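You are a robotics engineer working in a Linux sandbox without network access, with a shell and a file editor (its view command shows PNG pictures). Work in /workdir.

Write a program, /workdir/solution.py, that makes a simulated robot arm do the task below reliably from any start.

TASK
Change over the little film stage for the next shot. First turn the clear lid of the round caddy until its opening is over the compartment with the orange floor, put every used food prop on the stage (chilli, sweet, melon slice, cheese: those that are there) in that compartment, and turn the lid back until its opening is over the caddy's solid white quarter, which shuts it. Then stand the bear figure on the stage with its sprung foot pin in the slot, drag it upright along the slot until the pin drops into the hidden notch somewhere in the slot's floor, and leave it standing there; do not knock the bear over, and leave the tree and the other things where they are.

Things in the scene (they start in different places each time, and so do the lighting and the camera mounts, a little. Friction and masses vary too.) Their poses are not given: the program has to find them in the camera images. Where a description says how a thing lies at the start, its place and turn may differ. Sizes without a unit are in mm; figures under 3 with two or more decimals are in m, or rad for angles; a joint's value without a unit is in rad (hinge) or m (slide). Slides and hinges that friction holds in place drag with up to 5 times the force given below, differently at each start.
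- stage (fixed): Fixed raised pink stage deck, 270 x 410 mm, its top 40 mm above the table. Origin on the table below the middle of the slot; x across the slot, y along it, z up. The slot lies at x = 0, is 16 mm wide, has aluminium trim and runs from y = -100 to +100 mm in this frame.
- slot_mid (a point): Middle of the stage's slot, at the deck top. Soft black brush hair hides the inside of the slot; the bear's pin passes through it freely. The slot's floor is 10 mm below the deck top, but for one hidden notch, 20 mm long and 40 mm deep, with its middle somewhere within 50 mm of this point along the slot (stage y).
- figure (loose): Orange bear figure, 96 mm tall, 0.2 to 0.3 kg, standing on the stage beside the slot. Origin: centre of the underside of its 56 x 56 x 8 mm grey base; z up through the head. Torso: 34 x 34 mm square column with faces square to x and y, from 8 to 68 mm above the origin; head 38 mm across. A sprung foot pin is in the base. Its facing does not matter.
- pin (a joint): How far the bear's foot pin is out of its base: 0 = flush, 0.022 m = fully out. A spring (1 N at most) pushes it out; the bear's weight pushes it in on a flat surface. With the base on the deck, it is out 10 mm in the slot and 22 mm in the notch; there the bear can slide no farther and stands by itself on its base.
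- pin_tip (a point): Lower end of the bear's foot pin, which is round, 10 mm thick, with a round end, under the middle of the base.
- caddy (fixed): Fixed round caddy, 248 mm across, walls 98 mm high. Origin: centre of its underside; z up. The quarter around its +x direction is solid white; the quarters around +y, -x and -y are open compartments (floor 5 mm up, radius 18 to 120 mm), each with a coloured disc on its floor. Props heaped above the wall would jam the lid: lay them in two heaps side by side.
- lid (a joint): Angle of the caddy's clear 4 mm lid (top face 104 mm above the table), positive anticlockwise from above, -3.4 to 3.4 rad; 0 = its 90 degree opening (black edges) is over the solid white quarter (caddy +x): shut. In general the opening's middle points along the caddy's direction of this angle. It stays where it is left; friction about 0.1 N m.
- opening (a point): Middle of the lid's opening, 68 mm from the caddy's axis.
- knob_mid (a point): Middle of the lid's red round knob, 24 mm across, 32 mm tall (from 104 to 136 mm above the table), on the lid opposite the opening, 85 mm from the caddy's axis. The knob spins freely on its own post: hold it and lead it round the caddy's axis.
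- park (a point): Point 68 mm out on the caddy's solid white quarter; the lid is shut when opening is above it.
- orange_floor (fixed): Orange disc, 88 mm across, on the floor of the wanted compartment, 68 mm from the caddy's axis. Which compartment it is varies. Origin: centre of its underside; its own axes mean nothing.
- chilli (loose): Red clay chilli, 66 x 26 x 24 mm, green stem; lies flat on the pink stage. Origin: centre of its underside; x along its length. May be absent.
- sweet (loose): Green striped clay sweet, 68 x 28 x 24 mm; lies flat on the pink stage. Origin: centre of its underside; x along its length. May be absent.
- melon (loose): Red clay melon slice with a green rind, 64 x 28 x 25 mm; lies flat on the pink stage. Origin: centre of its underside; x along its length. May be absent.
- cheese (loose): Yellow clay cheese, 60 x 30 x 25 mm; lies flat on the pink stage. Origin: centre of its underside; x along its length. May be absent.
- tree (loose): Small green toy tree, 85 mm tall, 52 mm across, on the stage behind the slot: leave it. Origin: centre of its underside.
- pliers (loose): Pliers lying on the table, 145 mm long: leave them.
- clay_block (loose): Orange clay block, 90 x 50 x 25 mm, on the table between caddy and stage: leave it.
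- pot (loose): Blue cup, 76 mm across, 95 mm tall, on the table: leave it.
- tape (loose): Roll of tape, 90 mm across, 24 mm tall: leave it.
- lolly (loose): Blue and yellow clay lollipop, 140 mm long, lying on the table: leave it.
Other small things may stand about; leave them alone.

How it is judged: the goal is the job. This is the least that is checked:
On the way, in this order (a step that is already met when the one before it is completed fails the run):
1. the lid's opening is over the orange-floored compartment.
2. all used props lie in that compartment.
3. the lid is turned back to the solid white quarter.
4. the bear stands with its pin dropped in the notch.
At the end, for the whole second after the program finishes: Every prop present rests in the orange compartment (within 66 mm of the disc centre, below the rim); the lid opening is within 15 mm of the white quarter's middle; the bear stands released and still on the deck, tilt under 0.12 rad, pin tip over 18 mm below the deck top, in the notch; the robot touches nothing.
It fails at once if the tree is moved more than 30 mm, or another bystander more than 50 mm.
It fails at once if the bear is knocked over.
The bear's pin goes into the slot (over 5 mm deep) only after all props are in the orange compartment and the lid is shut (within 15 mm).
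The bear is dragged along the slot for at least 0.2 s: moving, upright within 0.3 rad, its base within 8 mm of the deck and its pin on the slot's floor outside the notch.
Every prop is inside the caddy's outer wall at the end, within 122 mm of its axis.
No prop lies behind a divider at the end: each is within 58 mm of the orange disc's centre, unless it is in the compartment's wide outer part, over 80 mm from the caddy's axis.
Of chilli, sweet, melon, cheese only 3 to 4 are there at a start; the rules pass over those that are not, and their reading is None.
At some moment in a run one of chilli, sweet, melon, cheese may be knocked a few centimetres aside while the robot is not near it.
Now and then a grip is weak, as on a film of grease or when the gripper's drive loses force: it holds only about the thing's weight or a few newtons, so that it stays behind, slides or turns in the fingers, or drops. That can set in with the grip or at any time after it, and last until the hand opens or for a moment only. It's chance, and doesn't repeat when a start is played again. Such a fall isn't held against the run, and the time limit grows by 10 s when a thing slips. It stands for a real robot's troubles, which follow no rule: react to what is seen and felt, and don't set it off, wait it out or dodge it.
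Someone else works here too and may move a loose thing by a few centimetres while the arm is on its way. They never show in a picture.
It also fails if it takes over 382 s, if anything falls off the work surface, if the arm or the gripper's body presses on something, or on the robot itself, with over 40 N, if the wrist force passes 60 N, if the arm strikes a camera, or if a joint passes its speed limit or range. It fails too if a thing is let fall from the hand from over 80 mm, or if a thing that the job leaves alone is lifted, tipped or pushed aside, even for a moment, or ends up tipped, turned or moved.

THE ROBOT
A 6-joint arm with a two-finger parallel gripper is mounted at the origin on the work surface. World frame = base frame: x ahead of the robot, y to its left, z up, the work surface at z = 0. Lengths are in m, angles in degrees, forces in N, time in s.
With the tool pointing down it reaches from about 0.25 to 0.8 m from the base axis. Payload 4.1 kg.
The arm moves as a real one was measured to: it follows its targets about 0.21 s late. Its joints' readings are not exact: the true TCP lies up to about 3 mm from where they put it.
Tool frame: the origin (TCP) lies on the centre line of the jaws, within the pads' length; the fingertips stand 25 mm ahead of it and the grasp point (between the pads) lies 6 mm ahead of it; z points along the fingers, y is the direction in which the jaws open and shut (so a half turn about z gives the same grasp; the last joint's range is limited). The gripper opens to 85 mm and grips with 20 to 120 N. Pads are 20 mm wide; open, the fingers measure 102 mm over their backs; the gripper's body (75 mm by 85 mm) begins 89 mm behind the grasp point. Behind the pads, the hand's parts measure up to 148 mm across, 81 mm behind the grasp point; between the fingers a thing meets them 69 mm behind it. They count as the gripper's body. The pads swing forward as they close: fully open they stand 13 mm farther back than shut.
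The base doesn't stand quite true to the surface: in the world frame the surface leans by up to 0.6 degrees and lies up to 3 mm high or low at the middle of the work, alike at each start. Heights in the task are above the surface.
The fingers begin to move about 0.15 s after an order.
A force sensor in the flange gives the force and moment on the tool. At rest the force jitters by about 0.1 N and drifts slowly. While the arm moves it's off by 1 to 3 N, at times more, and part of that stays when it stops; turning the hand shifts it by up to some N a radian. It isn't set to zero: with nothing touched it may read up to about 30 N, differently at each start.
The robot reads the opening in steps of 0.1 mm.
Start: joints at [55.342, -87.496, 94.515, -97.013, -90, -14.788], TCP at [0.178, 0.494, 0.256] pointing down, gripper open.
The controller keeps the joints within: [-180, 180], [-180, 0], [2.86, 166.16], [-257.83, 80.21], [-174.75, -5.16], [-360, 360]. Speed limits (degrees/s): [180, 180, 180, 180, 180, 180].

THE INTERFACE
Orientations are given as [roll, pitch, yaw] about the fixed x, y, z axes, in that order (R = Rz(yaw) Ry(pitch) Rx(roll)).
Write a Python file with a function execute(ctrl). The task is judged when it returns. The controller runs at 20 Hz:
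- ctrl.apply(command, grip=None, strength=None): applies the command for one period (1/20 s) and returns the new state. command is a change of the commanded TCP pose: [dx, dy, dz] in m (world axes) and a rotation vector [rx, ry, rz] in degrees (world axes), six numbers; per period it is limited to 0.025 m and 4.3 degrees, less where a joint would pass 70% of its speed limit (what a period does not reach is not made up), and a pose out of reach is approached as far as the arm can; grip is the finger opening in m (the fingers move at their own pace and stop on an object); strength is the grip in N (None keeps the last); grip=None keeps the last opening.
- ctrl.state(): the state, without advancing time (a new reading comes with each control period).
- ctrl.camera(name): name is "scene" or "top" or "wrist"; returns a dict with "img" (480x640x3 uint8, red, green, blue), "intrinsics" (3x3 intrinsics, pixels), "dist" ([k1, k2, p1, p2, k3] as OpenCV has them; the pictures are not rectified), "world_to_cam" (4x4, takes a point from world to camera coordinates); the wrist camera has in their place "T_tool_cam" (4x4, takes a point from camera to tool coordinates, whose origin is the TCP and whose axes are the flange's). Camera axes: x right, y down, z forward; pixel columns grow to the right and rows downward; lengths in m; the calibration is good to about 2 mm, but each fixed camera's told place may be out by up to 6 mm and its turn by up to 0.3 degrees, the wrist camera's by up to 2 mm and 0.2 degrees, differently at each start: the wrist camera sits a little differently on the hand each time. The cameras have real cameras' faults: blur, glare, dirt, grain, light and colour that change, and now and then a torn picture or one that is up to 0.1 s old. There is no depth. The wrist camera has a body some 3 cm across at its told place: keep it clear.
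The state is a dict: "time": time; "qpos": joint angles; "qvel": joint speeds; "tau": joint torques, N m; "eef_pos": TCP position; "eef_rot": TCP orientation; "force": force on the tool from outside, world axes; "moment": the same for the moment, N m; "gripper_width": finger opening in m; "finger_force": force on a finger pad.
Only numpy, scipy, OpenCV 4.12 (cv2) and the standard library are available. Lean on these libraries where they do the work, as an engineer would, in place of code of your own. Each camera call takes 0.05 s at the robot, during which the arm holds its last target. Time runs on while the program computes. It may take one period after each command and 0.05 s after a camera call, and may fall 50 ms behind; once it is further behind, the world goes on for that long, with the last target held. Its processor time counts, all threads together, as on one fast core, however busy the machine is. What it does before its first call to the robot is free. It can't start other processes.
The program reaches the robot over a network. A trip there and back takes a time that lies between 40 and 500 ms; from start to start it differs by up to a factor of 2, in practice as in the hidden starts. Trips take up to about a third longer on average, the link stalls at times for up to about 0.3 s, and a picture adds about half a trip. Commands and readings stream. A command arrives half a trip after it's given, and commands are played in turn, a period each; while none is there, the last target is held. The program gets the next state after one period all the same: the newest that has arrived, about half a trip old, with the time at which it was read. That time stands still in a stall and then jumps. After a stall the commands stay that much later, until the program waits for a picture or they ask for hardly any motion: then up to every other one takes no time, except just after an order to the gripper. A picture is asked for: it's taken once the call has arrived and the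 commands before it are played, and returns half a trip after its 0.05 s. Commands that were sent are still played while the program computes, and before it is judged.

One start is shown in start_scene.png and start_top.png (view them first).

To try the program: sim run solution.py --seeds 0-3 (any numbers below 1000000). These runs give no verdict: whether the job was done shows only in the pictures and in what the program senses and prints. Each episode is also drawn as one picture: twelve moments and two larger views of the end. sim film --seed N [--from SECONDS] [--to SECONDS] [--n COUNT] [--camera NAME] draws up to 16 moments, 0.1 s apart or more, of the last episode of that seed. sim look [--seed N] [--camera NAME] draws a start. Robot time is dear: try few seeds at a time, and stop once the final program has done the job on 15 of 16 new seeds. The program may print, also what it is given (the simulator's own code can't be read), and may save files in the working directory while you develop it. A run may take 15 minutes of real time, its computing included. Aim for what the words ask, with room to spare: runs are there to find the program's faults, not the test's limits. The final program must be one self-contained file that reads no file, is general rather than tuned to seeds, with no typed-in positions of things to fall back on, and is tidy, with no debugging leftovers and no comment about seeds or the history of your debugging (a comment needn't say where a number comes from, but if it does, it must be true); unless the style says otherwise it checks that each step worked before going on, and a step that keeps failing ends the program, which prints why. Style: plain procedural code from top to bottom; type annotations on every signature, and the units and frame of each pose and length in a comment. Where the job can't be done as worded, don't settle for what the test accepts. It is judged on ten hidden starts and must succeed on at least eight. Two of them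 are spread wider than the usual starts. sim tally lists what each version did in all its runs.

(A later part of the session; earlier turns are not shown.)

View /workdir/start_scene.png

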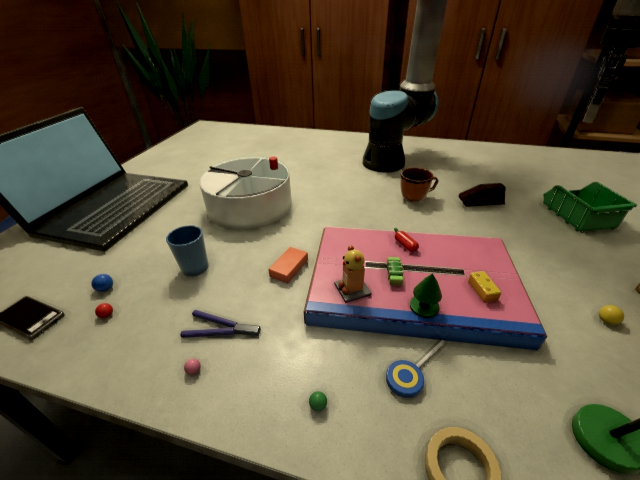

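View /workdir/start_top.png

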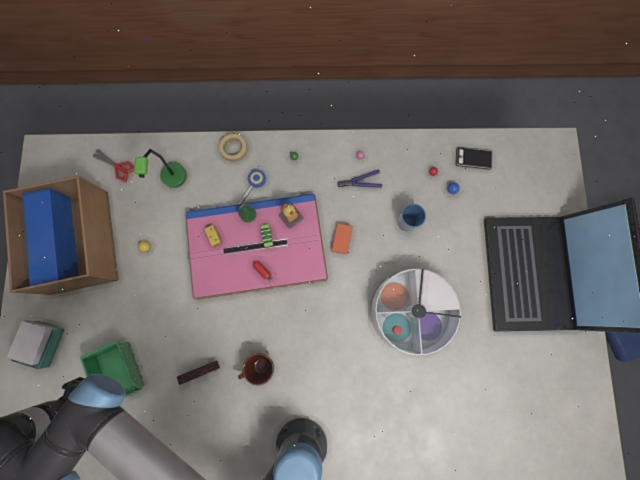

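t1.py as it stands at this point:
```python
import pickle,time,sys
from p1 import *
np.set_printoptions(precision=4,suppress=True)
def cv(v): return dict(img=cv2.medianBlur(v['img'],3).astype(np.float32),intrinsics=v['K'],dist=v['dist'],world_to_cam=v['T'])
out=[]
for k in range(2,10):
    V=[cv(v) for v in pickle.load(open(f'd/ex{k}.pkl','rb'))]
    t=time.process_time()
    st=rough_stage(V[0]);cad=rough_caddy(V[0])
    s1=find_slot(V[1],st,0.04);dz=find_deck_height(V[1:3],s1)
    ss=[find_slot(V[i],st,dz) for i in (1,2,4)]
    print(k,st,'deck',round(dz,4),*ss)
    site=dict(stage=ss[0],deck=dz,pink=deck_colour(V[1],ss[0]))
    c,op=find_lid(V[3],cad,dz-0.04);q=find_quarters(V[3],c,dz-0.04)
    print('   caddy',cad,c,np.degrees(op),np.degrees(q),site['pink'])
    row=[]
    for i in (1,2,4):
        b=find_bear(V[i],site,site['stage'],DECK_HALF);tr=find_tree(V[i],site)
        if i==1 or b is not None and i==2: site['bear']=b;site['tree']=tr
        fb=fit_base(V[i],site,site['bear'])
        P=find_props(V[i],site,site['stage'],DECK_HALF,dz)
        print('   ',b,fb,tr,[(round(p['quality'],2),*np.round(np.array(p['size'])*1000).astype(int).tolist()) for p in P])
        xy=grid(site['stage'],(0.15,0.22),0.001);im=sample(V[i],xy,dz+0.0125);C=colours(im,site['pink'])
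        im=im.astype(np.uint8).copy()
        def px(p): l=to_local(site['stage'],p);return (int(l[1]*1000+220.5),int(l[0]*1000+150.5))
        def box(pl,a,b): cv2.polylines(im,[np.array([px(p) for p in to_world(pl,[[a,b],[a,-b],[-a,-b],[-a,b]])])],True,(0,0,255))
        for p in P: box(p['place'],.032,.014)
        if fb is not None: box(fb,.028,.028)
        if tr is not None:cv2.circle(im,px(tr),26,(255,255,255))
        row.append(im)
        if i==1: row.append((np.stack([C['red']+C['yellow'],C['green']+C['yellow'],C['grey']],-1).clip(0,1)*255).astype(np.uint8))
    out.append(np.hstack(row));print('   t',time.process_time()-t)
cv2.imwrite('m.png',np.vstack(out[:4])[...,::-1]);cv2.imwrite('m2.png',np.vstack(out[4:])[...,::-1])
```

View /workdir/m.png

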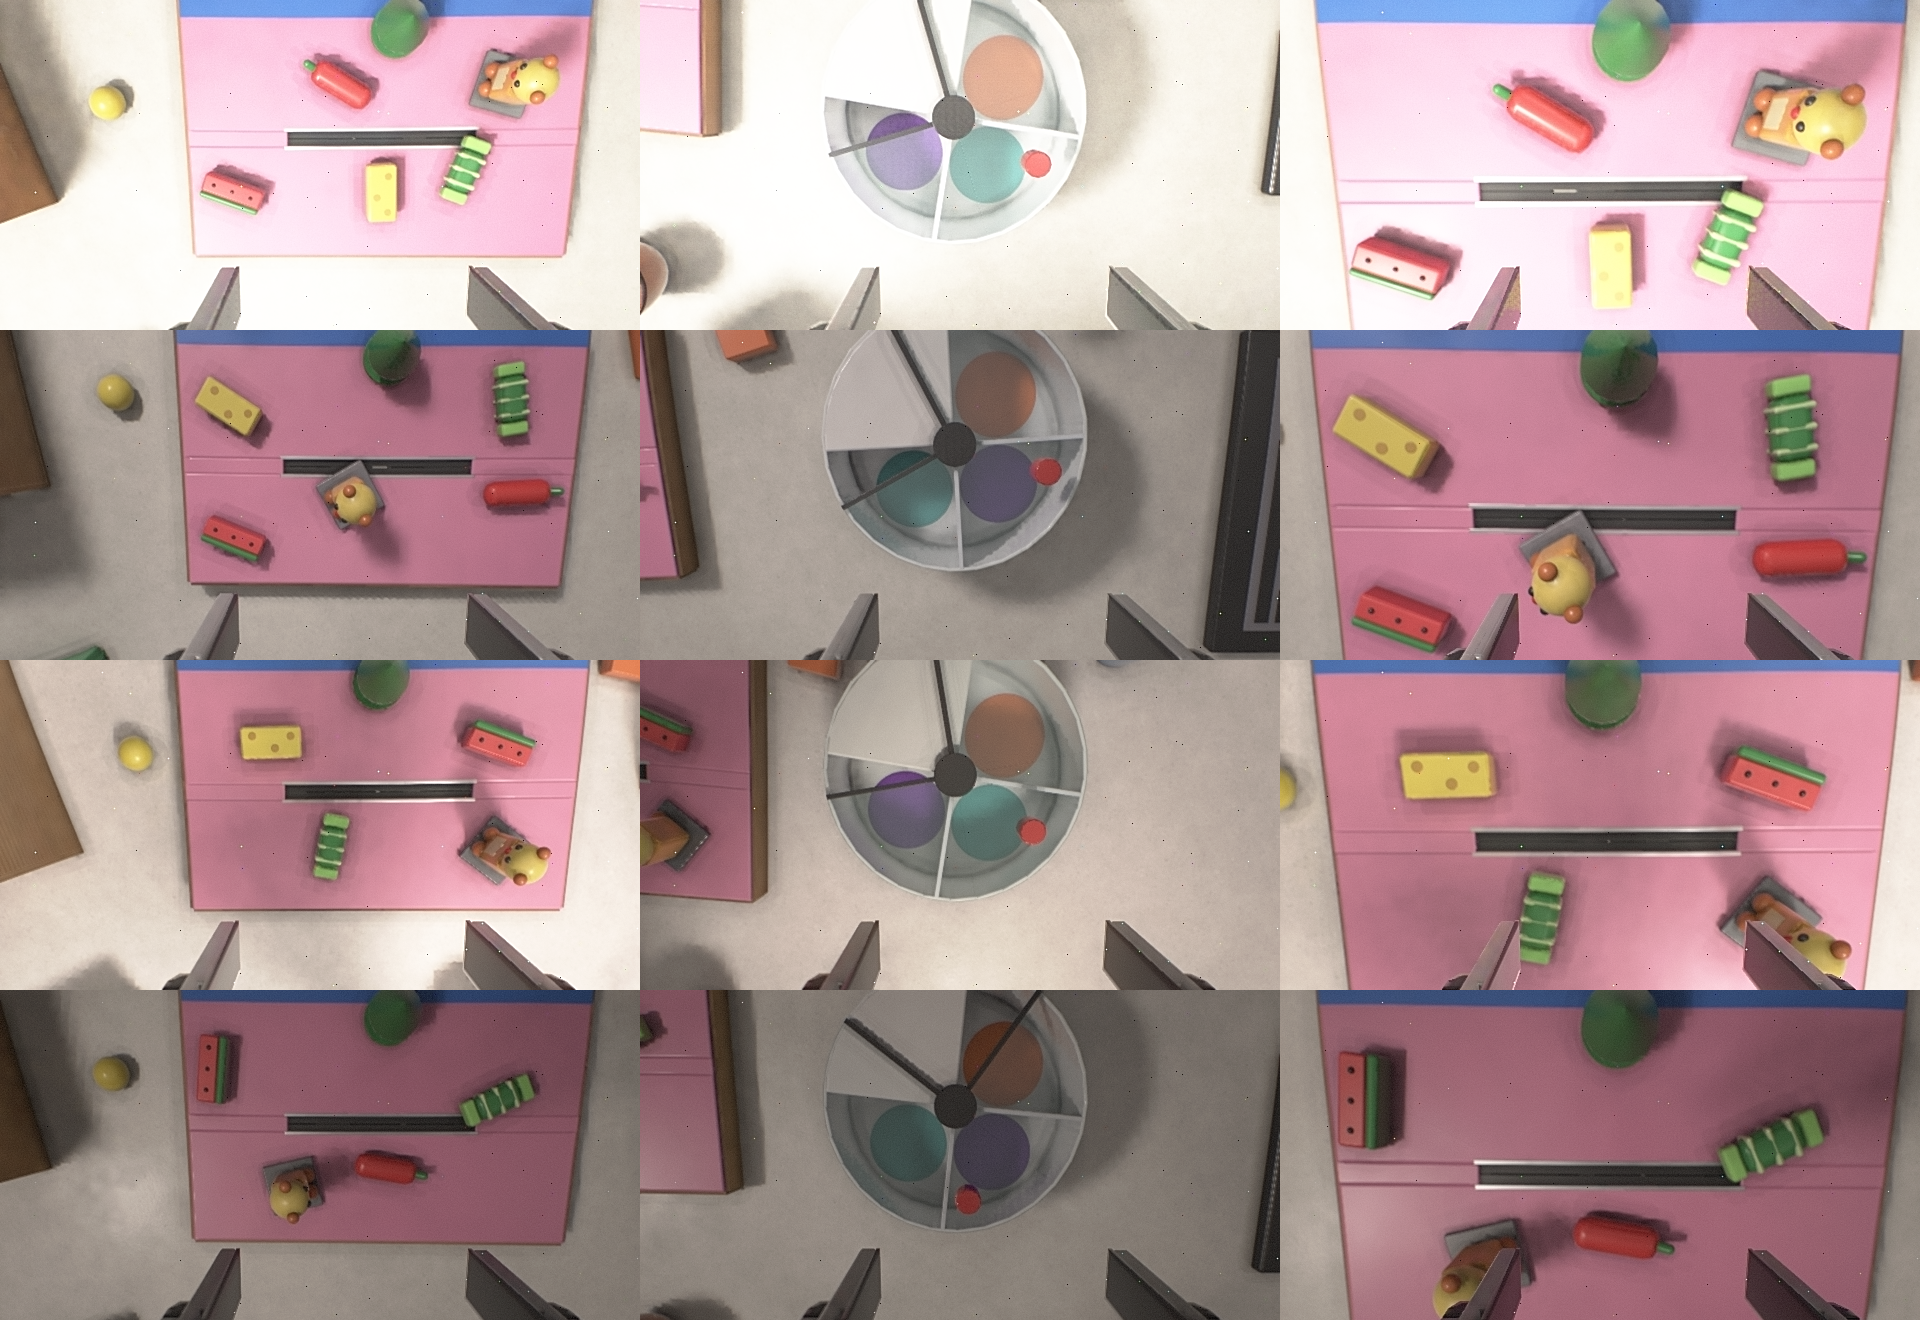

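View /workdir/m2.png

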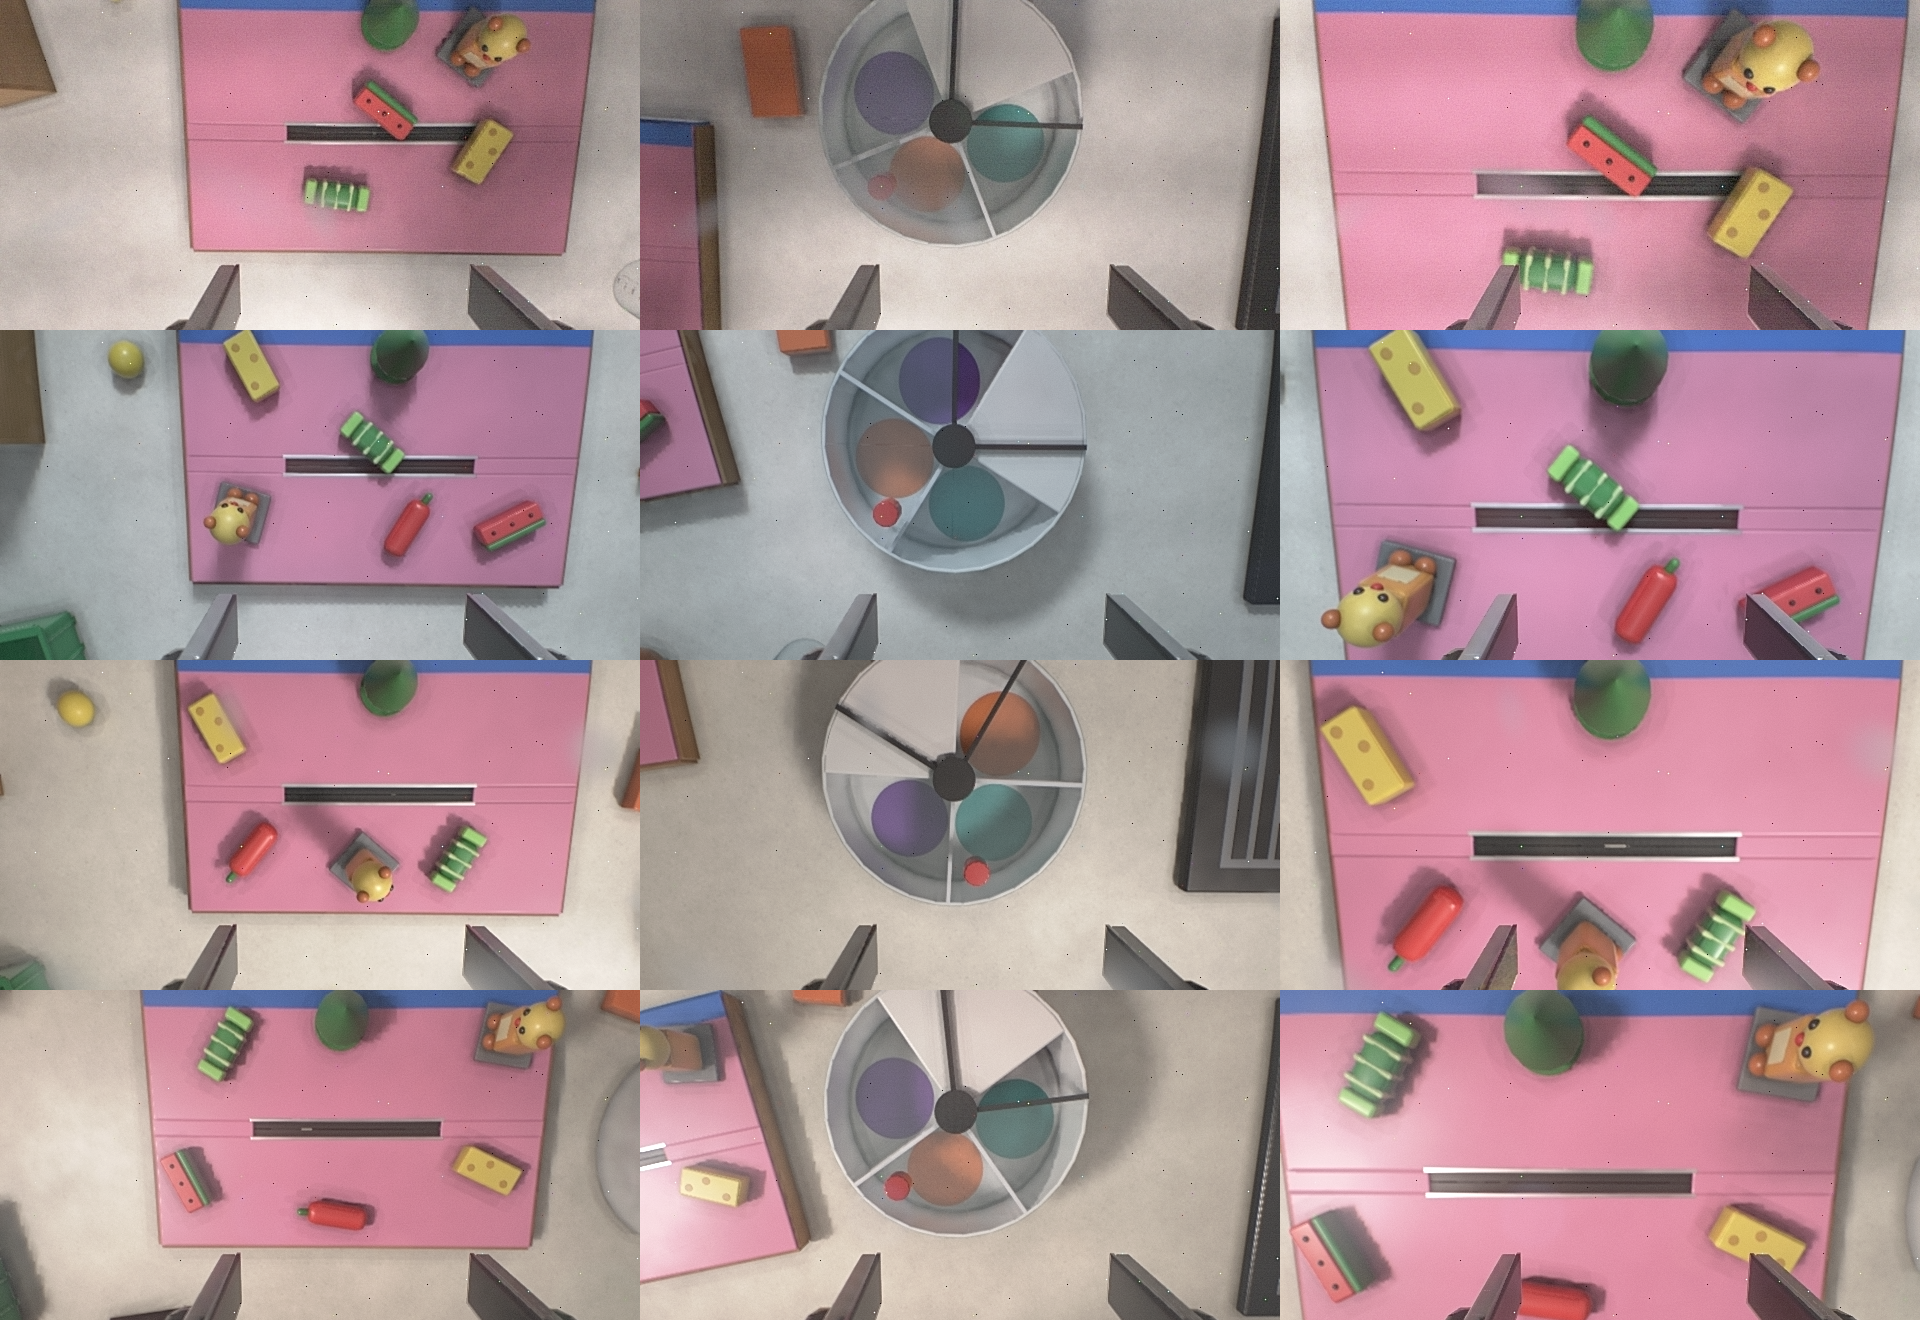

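```bash
cd /workdir; sed -i "s/if i==1 or b is not None and i==2: site\['bear'\]=b;site\['tree'\]=tr/site.update({n:x for n,x in (('bear',b),('tree',tr)) if x is not None and i<4})/" t1.py; python3 t1.py
```

```text
2 [ 0.5313  0.2101 -0.1107] deck 0.0321 [ 0.5355  0.2109 -0.0927] [ 0.5362  0.2109 -0.1017] [ 0.5354  0.2103 -0.1017]
   caddy [ 0.409 -0.243] [ 0.4083 -0.2444] 61.47493350327518 [ 35. -55.] [253.     200.1436 224.    ]
    [0.5758 0.0826] [ 0.577   0.0826 -0.3665] [0.6383 0.1933] [(0.78, 63, 28), (0.76, 66, 29), (0.66, 63, 34), (0.47, 62, 20)]
    [0.5778 0.0825] [ 0.5773  0.0826 -0.3665] [0.6399 0.1892] [(0.73, 67, 27), (0.71, 62, 33), (0.71, 64, 28), (0.4, 64, 20)]
    [0.5756 0.0807] [ 0.5772  0.0828 -0.3665] [0.6399 0.1892] [(0.72, 68, 29), (0.7, 62, 27), (0.53, 61, 29), (0.44, 64, 18)]
   t 1.8530433000000002
3 [0.5417 0.2138 0.04  ] deck 0.0347 [0.5387 0.2197 0.037 ] [0.5394 0.2197 0.037 ] [0.5394 0.2197 0.037 ]
   caddy [ 0.559 -0.291] [ 0.5639 -0.2938] 73.9939591851926 [ 48. -42.] [181. 116. 135.]
    [0.5077 0.2486] [0.5091 0.247  0.576 ] [0.6448 0.2196] [(0.86, 65, 27), (0.8, 67, 29), (0.78, 61, 32), (0.75, 65, 24)]
    [0.5097 0.2467] [0.5091 0.247  0.576 ] None [(0.88, 63, 27), (0.79, 67, 27), (0.77, 67, 26), (0.74, 65, 33)]
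    [0.5117 0.2467] [0.5085 0.2467 0.5585] None [(0.86, 65, 27), (0.78, 67, 29), (0.77, 66, 30), (0.72, 65, 33)]
   t 1.6451766990000003
4 [ 0.5312  0.2395 -0.0867] deck 0.0275 [ 0.5395  0.2422 -0.0897] [ 0.5401  0.2415 -0.0837] [ 0.5394  0.2421 -0.0897]
   caddy [ 0.526 -0.174] [ 0.533  -0.1768] 54.57949860177555 [ 36. -54.] [188.9746 124.6392 136.0518]
Traceback (most recent call last):
  File "/workdir/t1.py", line 21, in <module>
    P=find_props(V[i],site,site['stage'],DECK_HALF,dz)
  File "/workdir/p1.py", line 316, in find_props
    free[silhouette(view, xy, z, site[name], [(site["deck"] + h, r) for h, r in layers])] = 0
                                 ~~~~^^^^^^
KeyError: 'tree'
```

```bash
cd /workdir; python3 - <<'E'
import pickle,cv2,numpy as np
R=[]
for k in range(2,10):
    V=pickle.load(open(f'd/ex{k}.pkl','rb'))
    R.append(np.vstack([cv2.resize(V[i]['img'][:90,c-55:c+55,::-1],None,fx=2,fy=2) for i,c in ((1,385),(2,275),(4,330))]))
cv2.imwrite('m.png',np.hstack(R))
V=pickle.load(open(f'd/ex4.pkl','rb'));print(V[1]['img'][5:50:10,360:410:10].reshape(-1,3).tolist())
V=pickle.load(open(f'd/ex3.pkl','rb'));print(V[4]['img'][5:70:14,310:375:14].reshape(-1,3).tolist())
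E
```

View /workdir/m.png

```text
[[71, 89, 84], [71, 87, 71], [64, 82, 59], [64, 87, 58], [97, 115, 102], [68, 80, 67], [68, 81, 62], [68, 88, 56], [74, 99, 63], [92, 103, 77], [72, 79, 56], [72, 85, 57], [69, 87, 55], [81, 101, 69], [95, 107, 77], [45, 72, 41], [75, 86, 59], [74, 90, 60], [82, 96, 67], [117, 101, 87], [114, 78, 81], [51, 75, 45], [66, 87, 58], [92, 83, 68], [166, 109, 123]]
[[101, 126, 112], [102, 131, 96], [94, 123, 90], [91, 108, 83], [102, 110, 97], [58, 104, 81], [66, 106, 73], [63, 98, 61], [54, 66, 51], [41, 68, 76], [80, 96, 67], [71, 89, 61], [56, 71, 48], [57, 60, 46], [73, 62, 55], [75, 86, 62], [65, 73, 54], [50, 59, 44], [60, 58, 48], [72, 60, 55], [82, 106, 74], [60, 58, 47], [62, 55, 48], [63, 54, 48], [61, 43, 44]]
```

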